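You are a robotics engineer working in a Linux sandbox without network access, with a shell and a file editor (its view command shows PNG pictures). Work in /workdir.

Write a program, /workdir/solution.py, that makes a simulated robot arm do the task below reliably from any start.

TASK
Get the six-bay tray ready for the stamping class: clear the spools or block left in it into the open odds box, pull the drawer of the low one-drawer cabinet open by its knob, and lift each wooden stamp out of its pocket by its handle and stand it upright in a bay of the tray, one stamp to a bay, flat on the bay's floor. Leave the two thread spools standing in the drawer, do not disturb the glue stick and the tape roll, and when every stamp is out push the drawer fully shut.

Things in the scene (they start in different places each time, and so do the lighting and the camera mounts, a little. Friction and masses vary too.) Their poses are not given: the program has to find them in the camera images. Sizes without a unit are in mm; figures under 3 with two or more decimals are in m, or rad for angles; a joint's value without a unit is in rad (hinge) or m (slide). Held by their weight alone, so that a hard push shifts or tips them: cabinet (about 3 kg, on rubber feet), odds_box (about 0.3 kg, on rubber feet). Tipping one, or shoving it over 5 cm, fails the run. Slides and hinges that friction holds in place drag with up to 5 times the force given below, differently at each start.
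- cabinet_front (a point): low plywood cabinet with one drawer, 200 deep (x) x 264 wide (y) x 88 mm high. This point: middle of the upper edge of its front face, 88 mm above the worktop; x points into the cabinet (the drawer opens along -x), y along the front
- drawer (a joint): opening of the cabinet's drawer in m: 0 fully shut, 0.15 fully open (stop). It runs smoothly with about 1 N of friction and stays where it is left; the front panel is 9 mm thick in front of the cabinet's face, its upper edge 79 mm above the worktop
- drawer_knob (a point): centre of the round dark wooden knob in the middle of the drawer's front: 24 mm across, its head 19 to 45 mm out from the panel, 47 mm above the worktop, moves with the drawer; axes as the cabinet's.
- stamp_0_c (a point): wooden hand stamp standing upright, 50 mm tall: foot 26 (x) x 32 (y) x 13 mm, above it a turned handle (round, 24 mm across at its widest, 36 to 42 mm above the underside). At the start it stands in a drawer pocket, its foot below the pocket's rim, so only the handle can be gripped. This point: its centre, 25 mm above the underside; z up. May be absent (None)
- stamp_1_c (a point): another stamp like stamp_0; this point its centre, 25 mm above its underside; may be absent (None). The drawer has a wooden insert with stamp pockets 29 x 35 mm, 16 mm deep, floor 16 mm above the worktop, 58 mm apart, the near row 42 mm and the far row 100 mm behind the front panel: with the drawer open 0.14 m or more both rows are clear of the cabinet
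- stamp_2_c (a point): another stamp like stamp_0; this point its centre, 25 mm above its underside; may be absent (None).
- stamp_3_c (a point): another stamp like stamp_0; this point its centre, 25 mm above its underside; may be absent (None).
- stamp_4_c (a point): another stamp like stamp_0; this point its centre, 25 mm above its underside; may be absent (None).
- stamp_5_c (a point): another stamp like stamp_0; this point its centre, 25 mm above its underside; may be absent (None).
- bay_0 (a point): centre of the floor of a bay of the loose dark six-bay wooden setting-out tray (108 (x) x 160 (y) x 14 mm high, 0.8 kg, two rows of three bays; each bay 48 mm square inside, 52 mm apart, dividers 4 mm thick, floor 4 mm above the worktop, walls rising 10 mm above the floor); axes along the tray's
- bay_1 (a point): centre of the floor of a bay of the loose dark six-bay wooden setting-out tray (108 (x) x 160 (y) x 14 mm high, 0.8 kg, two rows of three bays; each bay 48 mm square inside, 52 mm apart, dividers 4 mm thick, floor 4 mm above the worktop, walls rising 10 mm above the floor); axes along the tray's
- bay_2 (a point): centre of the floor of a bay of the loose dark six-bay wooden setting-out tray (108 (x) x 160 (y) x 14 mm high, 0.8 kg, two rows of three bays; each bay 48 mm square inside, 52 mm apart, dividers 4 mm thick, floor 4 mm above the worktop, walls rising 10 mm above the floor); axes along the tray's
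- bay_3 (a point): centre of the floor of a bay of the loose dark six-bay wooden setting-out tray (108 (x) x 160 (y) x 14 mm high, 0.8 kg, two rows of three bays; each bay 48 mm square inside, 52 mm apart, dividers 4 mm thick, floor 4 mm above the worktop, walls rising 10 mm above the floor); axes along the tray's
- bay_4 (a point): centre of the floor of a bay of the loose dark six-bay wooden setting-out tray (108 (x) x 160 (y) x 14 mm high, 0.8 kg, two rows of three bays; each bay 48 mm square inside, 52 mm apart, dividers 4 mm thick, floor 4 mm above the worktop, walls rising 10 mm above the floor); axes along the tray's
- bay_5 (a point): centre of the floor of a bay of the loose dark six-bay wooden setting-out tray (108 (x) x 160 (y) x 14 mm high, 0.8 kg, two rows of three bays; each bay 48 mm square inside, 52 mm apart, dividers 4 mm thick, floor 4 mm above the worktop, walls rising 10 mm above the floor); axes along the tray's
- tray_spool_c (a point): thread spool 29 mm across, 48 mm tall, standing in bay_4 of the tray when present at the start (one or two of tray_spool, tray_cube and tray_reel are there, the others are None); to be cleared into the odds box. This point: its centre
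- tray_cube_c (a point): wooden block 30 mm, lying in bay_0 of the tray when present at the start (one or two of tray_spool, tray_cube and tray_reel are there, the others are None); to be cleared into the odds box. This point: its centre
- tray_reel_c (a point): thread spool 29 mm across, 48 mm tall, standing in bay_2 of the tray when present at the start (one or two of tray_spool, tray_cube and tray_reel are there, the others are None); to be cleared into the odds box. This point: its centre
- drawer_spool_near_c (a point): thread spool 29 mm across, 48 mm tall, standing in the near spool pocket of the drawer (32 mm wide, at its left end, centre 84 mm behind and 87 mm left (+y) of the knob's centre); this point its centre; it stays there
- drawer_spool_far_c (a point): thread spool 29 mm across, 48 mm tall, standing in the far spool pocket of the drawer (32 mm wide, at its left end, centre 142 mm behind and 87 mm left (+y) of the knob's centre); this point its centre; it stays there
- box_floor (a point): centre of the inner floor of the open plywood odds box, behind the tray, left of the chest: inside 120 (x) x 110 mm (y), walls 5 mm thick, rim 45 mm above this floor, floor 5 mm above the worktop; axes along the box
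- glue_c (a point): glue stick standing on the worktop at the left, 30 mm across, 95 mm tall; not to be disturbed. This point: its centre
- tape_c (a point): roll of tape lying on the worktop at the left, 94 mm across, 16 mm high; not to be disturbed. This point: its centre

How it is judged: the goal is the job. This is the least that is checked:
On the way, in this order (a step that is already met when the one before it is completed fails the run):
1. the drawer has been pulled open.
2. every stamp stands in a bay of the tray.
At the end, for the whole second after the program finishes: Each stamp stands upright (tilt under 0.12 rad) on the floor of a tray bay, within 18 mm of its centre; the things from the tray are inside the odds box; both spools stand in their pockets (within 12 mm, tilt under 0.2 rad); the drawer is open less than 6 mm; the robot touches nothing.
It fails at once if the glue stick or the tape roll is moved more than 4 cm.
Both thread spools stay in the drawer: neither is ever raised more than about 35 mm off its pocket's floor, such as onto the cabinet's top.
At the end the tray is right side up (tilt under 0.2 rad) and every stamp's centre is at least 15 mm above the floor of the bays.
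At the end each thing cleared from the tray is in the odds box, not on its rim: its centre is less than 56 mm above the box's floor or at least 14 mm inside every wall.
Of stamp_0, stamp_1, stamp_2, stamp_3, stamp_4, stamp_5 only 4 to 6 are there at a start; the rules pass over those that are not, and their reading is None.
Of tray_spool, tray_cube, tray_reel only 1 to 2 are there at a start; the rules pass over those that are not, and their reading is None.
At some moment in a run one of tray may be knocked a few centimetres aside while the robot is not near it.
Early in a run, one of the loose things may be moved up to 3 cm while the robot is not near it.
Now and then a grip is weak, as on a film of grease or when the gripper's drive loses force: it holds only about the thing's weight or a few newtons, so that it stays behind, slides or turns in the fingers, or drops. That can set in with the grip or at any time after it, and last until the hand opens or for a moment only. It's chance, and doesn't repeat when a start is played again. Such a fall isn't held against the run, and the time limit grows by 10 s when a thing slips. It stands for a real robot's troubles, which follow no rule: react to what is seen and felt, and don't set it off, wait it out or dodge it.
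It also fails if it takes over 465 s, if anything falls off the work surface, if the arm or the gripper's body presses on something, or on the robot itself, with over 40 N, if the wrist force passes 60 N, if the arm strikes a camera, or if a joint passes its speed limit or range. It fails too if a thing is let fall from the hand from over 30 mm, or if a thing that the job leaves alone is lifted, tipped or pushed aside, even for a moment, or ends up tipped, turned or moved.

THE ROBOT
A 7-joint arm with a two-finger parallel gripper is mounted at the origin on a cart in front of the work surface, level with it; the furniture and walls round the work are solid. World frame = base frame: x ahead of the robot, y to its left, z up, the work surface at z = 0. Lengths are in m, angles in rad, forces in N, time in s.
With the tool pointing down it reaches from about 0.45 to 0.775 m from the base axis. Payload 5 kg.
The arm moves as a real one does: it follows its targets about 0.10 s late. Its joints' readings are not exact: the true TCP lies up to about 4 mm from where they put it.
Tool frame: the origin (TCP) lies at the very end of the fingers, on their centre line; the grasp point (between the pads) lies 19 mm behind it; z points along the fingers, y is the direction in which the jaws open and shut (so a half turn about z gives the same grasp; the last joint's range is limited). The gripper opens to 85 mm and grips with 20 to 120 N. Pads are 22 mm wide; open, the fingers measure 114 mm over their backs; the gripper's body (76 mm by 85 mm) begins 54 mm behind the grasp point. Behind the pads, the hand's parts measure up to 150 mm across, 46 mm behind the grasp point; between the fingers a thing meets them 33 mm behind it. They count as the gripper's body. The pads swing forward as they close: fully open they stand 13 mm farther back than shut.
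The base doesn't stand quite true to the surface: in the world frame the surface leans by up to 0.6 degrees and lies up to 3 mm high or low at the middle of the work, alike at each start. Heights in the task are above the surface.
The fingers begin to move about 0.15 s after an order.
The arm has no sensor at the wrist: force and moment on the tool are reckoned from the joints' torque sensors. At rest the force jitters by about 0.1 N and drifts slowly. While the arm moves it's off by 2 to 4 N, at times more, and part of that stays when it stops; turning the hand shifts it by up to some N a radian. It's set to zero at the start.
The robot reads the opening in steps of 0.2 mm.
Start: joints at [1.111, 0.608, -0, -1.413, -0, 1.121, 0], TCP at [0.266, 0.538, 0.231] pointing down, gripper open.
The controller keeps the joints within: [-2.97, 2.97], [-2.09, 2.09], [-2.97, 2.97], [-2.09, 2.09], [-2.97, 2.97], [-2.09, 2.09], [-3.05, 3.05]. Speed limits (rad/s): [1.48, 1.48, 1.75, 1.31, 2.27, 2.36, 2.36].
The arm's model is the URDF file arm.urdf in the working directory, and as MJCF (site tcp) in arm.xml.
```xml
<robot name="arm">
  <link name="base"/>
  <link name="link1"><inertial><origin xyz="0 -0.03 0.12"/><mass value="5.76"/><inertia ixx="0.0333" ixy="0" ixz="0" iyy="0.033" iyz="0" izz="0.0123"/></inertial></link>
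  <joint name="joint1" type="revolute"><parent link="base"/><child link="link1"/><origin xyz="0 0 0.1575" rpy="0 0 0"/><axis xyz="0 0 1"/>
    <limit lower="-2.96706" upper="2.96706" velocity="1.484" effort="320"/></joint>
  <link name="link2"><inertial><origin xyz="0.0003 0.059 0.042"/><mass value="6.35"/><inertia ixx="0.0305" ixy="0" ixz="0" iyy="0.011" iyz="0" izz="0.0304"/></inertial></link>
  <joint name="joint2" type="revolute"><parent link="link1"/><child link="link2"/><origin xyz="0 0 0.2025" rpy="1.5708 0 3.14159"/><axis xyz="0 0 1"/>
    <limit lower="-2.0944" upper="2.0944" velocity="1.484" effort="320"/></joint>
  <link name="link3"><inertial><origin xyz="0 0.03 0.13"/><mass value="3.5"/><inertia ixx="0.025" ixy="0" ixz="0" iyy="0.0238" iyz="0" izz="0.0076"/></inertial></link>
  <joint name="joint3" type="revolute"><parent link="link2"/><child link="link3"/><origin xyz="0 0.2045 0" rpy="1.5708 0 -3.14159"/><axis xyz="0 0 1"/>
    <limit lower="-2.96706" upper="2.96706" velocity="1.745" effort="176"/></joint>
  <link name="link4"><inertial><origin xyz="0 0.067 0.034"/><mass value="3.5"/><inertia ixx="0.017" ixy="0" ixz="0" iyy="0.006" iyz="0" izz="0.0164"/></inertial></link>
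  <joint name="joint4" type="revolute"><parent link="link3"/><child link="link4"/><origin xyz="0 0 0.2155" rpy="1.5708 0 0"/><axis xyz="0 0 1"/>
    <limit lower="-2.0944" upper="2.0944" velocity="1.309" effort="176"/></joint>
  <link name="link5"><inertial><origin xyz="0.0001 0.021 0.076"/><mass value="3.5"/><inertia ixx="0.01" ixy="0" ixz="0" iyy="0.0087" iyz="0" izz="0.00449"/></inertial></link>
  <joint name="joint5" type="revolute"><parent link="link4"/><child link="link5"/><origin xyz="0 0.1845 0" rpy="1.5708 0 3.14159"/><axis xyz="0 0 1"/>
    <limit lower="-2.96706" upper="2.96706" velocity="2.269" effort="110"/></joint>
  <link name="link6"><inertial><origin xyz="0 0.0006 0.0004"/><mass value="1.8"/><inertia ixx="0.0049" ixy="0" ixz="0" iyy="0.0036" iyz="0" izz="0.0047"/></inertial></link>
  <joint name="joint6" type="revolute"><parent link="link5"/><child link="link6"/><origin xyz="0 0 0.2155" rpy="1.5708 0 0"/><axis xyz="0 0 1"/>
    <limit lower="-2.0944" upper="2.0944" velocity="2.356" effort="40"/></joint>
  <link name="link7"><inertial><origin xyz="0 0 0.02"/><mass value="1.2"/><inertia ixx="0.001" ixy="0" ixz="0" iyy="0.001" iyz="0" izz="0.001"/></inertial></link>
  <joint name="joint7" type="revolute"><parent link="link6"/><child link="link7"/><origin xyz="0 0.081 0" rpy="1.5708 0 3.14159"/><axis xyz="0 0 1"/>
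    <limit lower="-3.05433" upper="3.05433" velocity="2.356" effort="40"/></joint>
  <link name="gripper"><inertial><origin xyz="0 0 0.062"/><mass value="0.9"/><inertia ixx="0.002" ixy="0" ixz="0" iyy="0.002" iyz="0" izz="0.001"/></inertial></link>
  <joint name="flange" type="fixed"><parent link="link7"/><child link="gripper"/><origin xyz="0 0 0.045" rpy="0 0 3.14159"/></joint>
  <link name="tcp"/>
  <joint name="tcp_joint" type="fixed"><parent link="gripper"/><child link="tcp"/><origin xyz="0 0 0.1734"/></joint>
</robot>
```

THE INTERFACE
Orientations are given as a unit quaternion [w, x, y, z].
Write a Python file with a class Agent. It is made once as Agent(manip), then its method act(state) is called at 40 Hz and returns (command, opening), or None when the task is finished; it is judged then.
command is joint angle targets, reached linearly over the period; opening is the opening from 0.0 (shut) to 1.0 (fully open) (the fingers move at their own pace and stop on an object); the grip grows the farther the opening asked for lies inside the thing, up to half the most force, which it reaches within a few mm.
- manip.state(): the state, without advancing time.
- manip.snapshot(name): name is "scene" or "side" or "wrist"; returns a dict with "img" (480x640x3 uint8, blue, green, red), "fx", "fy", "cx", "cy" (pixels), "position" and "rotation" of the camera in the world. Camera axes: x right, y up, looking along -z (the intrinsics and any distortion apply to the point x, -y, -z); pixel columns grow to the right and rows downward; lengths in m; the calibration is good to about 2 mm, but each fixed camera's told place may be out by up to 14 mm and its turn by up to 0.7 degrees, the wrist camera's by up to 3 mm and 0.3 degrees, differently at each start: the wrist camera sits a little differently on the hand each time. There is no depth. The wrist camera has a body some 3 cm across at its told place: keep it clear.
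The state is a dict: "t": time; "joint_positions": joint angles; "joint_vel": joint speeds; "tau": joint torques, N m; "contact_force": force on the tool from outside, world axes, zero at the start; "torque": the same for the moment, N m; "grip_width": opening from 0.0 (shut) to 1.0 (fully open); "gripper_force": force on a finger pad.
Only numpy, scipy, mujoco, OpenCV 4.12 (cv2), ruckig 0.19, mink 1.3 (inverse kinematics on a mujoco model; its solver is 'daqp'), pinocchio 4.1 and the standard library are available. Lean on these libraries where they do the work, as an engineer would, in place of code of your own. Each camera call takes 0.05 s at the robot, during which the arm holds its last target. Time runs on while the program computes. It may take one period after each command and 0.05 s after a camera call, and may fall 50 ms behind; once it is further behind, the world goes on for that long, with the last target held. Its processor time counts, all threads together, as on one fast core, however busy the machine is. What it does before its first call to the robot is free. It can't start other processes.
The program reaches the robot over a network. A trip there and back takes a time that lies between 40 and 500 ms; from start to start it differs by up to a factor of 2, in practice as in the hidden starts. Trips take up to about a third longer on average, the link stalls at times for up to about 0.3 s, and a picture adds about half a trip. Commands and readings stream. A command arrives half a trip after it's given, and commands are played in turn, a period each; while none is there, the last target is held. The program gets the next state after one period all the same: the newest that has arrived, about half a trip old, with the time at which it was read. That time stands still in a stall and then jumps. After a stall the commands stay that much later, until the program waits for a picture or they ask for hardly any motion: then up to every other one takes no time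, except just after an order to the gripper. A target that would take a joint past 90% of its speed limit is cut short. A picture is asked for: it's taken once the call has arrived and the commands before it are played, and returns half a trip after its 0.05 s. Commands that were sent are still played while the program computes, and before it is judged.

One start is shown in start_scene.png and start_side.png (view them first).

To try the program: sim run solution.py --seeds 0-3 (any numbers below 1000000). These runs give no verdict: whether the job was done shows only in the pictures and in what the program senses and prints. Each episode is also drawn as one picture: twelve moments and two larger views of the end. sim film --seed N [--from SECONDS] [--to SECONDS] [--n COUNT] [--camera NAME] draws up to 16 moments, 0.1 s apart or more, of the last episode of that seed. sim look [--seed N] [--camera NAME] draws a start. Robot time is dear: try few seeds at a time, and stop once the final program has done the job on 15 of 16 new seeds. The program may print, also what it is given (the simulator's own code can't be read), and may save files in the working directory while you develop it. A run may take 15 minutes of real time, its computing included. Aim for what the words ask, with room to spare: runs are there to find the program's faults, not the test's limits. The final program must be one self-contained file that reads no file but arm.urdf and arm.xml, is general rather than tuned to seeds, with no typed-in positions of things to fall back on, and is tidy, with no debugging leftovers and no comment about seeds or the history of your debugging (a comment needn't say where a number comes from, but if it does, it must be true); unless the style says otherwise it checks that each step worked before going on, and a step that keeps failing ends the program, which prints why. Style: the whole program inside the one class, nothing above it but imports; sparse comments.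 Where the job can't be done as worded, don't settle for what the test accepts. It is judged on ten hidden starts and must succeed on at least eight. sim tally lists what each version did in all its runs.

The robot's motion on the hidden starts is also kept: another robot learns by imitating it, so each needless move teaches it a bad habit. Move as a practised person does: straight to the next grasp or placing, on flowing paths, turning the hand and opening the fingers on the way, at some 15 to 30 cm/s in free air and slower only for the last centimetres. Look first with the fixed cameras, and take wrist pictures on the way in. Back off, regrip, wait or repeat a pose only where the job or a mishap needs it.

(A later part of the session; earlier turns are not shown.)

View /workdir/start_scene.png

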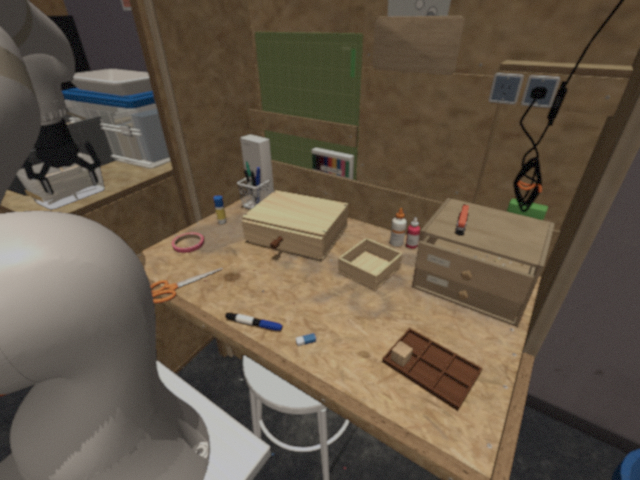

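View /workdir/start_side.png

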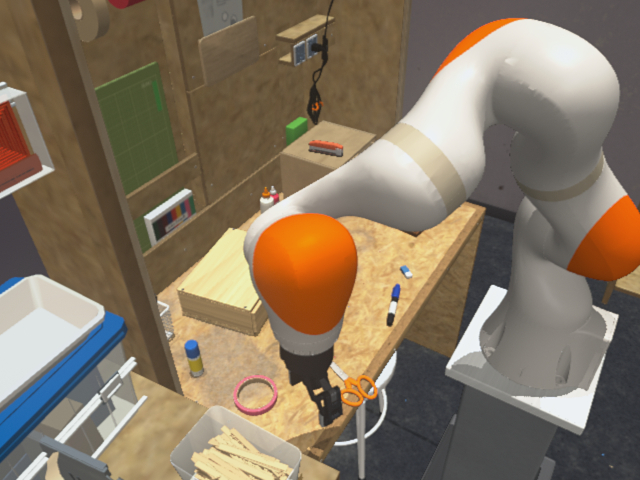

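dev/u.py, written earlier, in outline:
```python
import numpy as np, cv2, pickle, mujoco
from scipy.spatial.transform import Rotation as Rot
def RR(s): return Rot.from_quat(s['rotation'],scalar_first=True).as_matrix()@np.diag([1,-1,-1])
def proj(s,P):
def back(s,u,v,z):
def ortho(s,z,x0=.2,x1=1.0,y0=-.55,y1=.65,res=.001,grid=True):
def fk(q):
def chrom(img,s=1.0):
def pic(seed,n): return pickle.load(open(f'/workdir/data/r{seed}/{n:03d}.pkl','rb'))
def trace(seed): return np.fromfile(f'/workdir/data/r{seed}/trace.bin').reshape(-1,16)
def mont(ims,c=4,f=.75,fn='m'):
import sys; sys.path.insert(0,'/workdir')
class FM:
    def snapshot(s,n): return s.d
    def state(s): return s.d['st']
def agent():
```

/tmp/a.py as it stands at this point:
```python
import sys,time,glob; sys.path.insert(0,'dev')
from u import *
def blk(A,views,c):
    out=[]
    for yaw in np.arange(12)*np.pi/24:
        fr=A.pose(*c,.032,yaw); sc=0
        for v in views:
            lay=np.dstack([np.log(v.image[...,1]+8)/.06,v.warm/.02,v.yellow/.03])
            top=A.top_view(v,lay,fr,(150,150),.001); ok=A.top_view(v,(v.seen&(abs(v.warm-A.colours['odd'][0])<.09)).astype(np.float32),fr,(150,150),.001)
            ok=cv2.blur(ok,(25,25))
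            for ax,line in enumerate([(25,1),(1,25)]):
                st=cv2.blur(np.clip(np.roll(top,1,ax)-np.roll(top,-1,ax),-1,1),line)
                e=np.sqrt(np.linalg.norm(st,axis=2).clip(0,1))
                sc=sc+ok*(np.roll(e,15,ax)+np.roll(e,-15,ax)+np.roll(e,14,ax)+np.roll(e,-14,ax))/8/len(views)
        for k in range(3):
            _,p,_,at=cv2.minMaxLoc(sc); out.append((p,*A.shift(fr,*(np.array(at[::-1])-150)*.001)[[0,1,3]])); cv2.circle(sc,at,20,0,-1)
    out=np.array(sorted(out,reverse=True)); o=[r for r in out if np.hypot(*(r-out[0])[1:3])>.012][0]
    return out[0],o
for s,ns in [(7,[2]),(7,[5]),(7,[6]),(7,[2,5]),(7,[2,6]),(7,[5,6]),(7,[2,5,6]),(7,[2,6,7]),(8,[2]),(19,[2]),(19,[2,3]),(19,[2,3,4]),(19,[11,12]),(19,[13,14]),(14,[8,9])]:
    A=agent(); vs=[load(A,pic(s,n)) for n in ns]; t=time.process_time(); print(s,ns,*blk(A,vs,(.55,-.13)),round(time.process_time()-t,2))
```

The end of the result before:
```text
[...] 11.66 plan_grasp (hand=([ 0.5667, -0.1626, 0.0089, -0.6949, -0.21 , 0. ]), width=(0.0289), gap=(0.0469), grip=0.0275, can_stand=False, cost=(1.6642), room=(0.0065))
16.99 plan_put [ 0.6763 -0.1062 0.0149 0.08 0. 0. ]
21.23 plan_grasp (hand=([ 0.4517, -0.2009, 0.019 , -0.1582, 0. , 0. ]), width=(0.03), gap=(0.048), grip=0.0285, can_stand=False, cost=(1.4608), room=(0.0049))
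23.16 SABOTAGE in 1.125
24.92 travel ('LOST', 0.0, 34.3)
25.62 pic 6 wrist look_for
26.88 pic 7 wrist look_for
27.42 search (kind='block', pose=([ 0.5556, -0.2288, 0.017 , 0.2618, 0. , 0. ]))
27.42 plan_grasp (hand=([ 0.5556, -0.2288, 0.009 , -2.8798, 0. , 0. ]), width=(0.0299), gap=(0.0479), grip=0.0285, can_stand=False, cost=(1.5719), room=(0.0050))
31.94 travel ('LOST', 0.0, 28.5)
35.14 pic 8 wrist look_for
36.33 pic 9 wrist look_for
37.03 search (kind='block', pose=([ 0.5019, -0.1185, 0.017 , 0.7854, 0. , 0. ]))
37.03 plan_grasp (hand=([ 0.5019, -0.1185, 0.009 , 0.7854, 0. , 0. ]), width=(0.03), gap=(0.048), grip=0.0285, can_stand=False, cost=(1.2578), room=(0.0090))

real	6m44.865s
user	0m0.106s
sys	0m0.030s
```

```bash
cd /workdir; cat > /tmp/a.py <<'E'
import sys,time,glob; sys.path.insert(0,'dev')
from u import *
ims=[]
for s,n,p in [(6,6,(.5556,-.2288)),(6,7,(.5556,-.2288)),(6,8,(.5019,-.1185)),(6,9,(.5019,-.1185))]:
    A=agent(); d=pic(s,n); v=load(A,d); im=d['img'].copy(); cv2.circle(im,tuple(A.project(v,np.r_[p,.03]).astype(int)),3,(255,0,0),-1); ims.append(im)
mont(ims,2,1)
T=trace(6)
for r in np.vstack([T[(T[:,0]>28)&(T[:,0]<32)][::8],T[-40::4]]): print('%.2f'%r[0],r[1:5],r[8:11],r[11:14].round(1),(r[14]*1000).round(1),r[15].round(1))
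E
python /tmp/a.py
```

View /workdir/pics/m.png

```text
28.01 [ 0.5717 -0.1692  0.1183 -0.3227] [ 0.5737 -0.1617  0.12  ] [ 1.9 -1.7  1.9] 49.9 0.0
28.19 [ 0.5701 -0.1751  0.117  -0.5757] [ 0.5734 -0.1628  0.1198] [ 2.  -2.1  1.6] 47.9 0.0
28.39 [ 0.5685 -0.181   0.1157 -0.8286] [ 0.5722 -0.1672  0.1187] [ 1.9 -3.7 -1.4] 47.9 0.0
28.63 [ 0.5669 -0.1869  0.1144 -1.0816] [ 0.5703 -0.1742  0.1172] [ 1.8 -4.6 -0.5] 47.9 0.0
28.83 [ 0.5653 -0.1928  0.113  -1.3346] [ 0.5687 -0.1801  0.1159] [ 0.9 -5.4 -0. ] 47.9 0.0
28.97 [ 0.5638 -0.1987  0.1117 -1.5875] [ 0.5677 -0.1841  0.115 ] [ 0.9 -5.5 -0.4] 47.9 0.0
29.24 [ 0.5622 -0.2046  0.1104 -1.8405] [ 0.5655 -0.1922  0.1132] [-0.4 -6.9 -0.3] 47.9 0.0
29.38 [ 0.5606 -0.2104  0.1091 -2.0934] [ 0.5644 -0.1963  0.1123] [-1.2 -5.5  1. ] 47.9 0.0
29.63 [ 0.559  -0.2163  0.1078 -2.3464] [ 0.5626 -0.203   0.1108] [-2.1 -5.7 -0. ] 47.9 0.0
29.83 [ 0.5574 -0.2222  0.1065 -2.5994] [ 0.561  -0.2089  0.1095] [-3.6 -5.4  0.5] 47.9 0.0
30.00 [ 0.5561 -0.2272  0.1053 -2.8131] [ 0.5597 -0.2138  0.1084] [-3.4 -4.7  0.5] 47.9 0.0
30.23 [ 0.5556 -0.2288  0.0928 -2.8794] [ 0.5579 -0.2207  0.1068] [-5.1 -5.3 -0.3] 47.9 0.0
30.43 [ 0.5556 -0.2288  0.0536 -2.8798] [ 0.5564 -0.2258  0.1056] [-5.9 -2.8  0.7] 47.9 0.0
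30.62 [ 0.5556 -0.2288  0.0279 -2.8798] [ 0.5558 -0.2286  0.0996] [-6.5 -4.3  2.4] 47.9 0.0
30.84 [ 0.5556 -0.2288  0.0137 -2.8798] [ 0.5558 -0.2289  0.0629] [-5.8 -4.9  1.2] 47.9 0.0
30.95 [ 0.5556 -0.2288  0.009  -2.8798] [ 0.5556 -0.2288  0.043 ] [-6.5 -5.2  0.5] 47.9 0.0
31.23 [ 0.5556 -0.2288  0.009  -2.8798] [ 0.5557 -0.2288  0.0196] [-6.9 -5.9  2.3] 47.9 0.0
31.44 [ 0.5556 -0.2288  0.0095 -2.8798] [ 0.5555 -0.2287  0.0094] [-6.7 -4.6  0.8] 47.9 0.0
31.63 [ 0.5556 -0.2288  0.0296 -2.8798] [ 0.5556 -0.2288  0.009 ] [-7.2 -4.7  1.1] 34.8 0.0
31.83 [ 0.5556 -0.2288  0.0602 -2.8798] [ 0.5556 -0.2287  0.0091] [-7.3 -4.6  0.6] 28.5 0.0
38.16 [ 0.5034 -0.1312  0.1062  0.7236] [ 0.5128 -0.2117  0.1136] [ 1.7 -4.3 -0.5] 47.9 0.0
38.25 [ 0.5023 -0.122   0.1042  0.7683] [ 0.5108 -0.1944  0.112 ] [ 0.9 -2.7  0. ] 47.9 0.0
38.37 [ 0.5019 -0.1187  0.0961  0.7843] [ 0.5083 -0.1722  0.11  ] [ 1.2 -2.9  0.8] 47.9 0.0
38.47 [ 0.5019 -0.1185  0.0797  0.7854] [ 0.5061 -0.1533  0.1082] [ 0.8 -1.5  0.6] 47.9 0.0
38.57 [ 0.5019 -0.1185  0.0587  0.7854] [ 0.5041 -0.1369  0.1067] [ 0.7 -2.3 -0.6] 47.9 0.0
38.64 [ 0.5019 -0.1185  0.0402  0.7854] [ 0.5031 -0.1278  0.1055] [ 0.3 -1.1  0.3] 47.9 0.0
38.77 [ 0.5019 -0.1185  0.0295  0.7854] [ 0.5023 -0.1198  0.0982] [ 0.2 -1.   3.2] 47.9 0.0
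38.86 [ 0.5019 -0.1185  0.0233  0.7854] [ 0.5023 -0.1187  0.087 ] [0.1 0.4 3.3] 47.9 0.0
38.95 [ 0.5019 -0.1185  0.0156  0.7854] [ 0.5022 -0.1185  0.0697] [0.4 0.7 2.5] 47.9 0.0
39.06 [ 0.5019 -0.1185  0.0098  0.7854] [ 0.502  -0.1185  0.0485] [ 0.3 -0.2  0.3] 47.9 0.0
```

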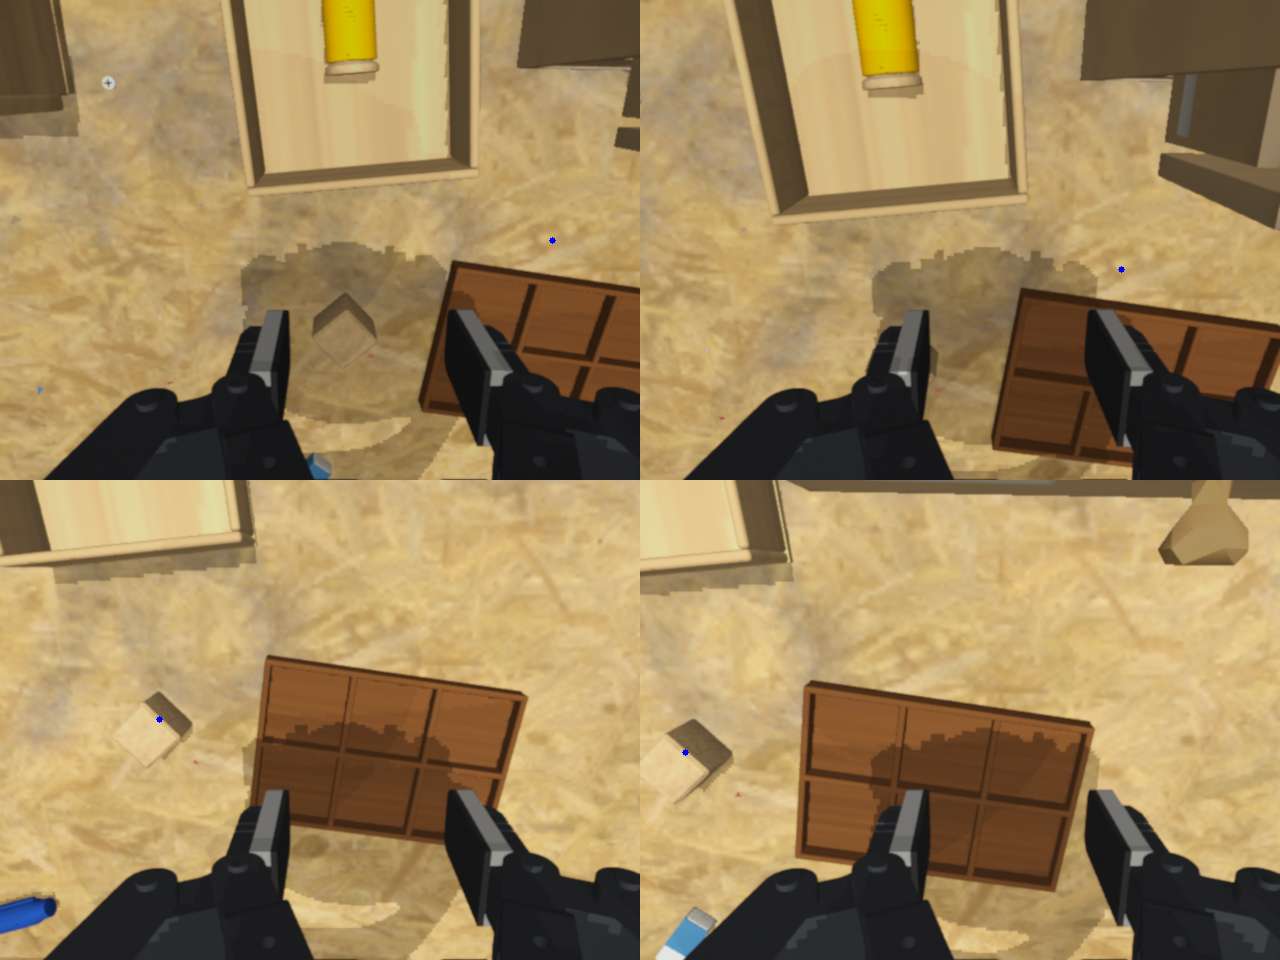

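```bash
cd /workdir; cat > /tmp/a.py <<'E'
import sys,time,glob; sys.path.insert(0,'dev')
from u import *
def blk(A,views,c,w):
    out=[]
    for yaw in np.arange(12)*np.pi/24:
        fr=A.pose(*c,.031,yaw); sc=0
        for v in views:
            lay=np.dstack([np.log(v.image[...,1]+8)/.06,v.warm/.02,v.yellow/.03,v.votes['dark']<0])
            top=A.top_view(v,lay,fr,(100,130),.001); ok=cv2.blur(top[...,3],(25,25))
            y=cv2.blur(top[...,2],(4,4)); sd=np.sqrt((cv2.blur(y*y,(23,23))-cv2.blur(y,(23,23))**2).clip(0))
            sc=sc-w*sd/len(views)
            for ax,line in enumerate([(25,1),(1,25)]):
                st=cv2.blur(np.clip(np.roll(top,1,ax)-np.roll(top,-1,ax),-1,1),line)
                e=np.sqrt(np.linalg.norm(st[...,:3],axis=2).clip(0,1))
                sc=sc+ok*(np.roll(e,15,ax)+np.roll(e,-15,ax)+np.roll(e,14,ax)+np.roll(e,-14,ax))/8/len(views)
        for k in range(3):
            _,p,_,at=cv2.minMaxLoc(sc); out.append((p,*A.shift(fr,*(np.array(at[::-1])-(100,130))*.001)[[0,1,3]])); cv2.circle(sc,at,20,0,-1)
    out=np.array(sorted(out,reverse=True)); o=[r for r in out if np.hypot(*(r-out[0])[1:3])>.007][0]
    return out[0],o
for w in (0,.4):
 for s,ns in [(7,[2]),(7,[2,3]),(8,[2]),(8,[2,3]),(6,[6]),(6,[7]),(6,[8]),(6,[6,7]),(6,[8,9]),(6,[6,8]),(6,[6,8,9]),(19,[2]),(19,[2,3]),(19,[11,12]),(19,[13,14]),(14,[8,9])]:
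    A=agent(); vs=[load(A,pic(s,n)) for n in ns]; print(w,s,ns,*blk(A,vs,(.55,-.15),w))
E
python /tmp/a.py
```

```text
0 7 [2] [ 1.      0.5665 -0.1514  1.0472] [ 0.9671  0.5094 -0.0408  0.2618]
0 7 [2, 3] [ 0.9834  0.5665 -0.1514  1.0472] [ 0.9195  0.5498 -0.2267  0.2618]
0 8 [2] [ 1.      0.5197 -0.1651  0.1309] [ 0.9699  0.5072 -0.0392  1.309 ]
0 8 [2, 3] [ 0.9443  0.5084 -0.0447  1.4399] [ 0.9441  0.5207 -0.165   0.1309]
0 6 [6] [ 0.9664  0.4906 -0.1076  0.7854] [ 0.959   0.6673 -0.1835  1.309 ]
0 6 [7] [ 0.9558  0.6692 -0.1869  1.4399] [ 0.9515  0.608  -0.034   0.2618]
0 6 [8] [ 0.9903  0.492  -0.109   0.7854] [ 0.9475  0.508  -0.053   0.    ]
0 6 [6, 7] [ 0.9321  0.67   -0.1061  1.0472] [ 0.9058  0.608  -0.034   0.2618]
0 6 [8, 9] [ 0.9712  0.492  -0.109   0.7854] [ 0.8718  0.5486 -0.2373  0.2618]
0 6 [6, 8] [ 0.9693  0.4913 -0.1083  0.7854] [ 0.8805  0.5436 -0.2653  0.7854]
0 6 [6, 8, 9] [ 0.957   0.4913 -0.1083  0.7854] [ 0.8324  0.5486 -0.2373  0.2618]
0 19 [2] [ 0.9517  0.511  -0.0452  0.1309] [ 0.9423  0.5034 -0.0381  1.309 ]
0 19 [2, 3] [ 0.8601  0.5503 -0.0633  1.4399] [ 0.8583  0.557  -0.0659  1.309 ]
0 19 [11, 12] [ 0.8648  0.4794 -0.0488  0.2618] [ 0.8624  0.515  -0.14    0.    ]
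0 19 [13, 14] [ 0.9126  0.4757 -0.0262  1.1781] [ 0.8875  0.504  -0.035   0.    ]
0 14 [8, 9] [ 0.8953  0.531  -0.266   0.    ] [ 0.8708  0.476  -0.0551  0.3927]
0.4 7 [2] [ 0.8323  0.6194 -0.0563  0.3927] [ 0.8158  0.5656 -0.1509  1.0472]
0.4 7 [2, 3] [ 0.8126  0.5665 -0.1514  1.0472] [ 0.7887  0.6208 -0.0782  0.2618]
0.4 8 [2] [ 0.9103  0.5197 -0.1651  0.1309] [ 0.8195  0.6129 -0.0629  0.5236]
0.4 8 [2, 3] [ 0.7895  0.6159 -0.0681  0.5236] [ 0.7852  0.5207 -0.165   0.1309]
0.4 6 [6] [ 0.9026  0.4906 -0.1076  0.7854] [ 0.812  0.616 -0.127  0.   ]
0.4 6 [7] [ 0.8031  0.6671 -0.2562  1.4399] [ 0.7695  0.6287 -0.0892  0.1309]
0.4 6 [8] [ 0.9174  0.492  -0.109   0.7854] [ 0.7476  0.607  -0.089   0.    ]
0.4 6 [6, 7] [ 0.7099  0.616  -0.132   0.    ] [ 0.6978  0.6111 -0.0855  0.1309]
0.4 6 [8, 9] [ 0.8894  0.492  -0.109   0.7854] [ 0.6998  0.6126 -0.1428  0.1309]
0.4 6 [6, 8] [ 0.8998  0.4913 -0.1083  0.7854] [ 0.7321  0.6101 -0.0856  0.1309]
0.4 6 [6, 8, 9] [ 0.8791  0.4913 -0.1083  0.7854] [ 0.5972  0.6157 -0.1434  0.1309]
0.4 19 [2] [ 0.7215  0.6363 -0.2788  1.1781] [ 0.7158  0.602  -0.075   0.    ]
0.4 19 [2, 3] [ 0.6568  0.6095 -0.0398  0.2618] [ 0.6122  0.6007 -0.011   0.3927]
0.4 19 [11, 12] [ 0.5723  0.4484 -0.0817  0.6545] [ 0.5448  0.5564 -0.072   1.309 ]
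0.4 19 [13, 14] [ 0.5788  0.5288 -0.0072  0.7854] [ 0.5782  0.5435 -0.055   0.1309]
0.4 14 [8, 9] [ 0.5913  0.4777 -0.2133  1.0472] [ 0.5507  0.4431 -0.0682  0.6545]
```

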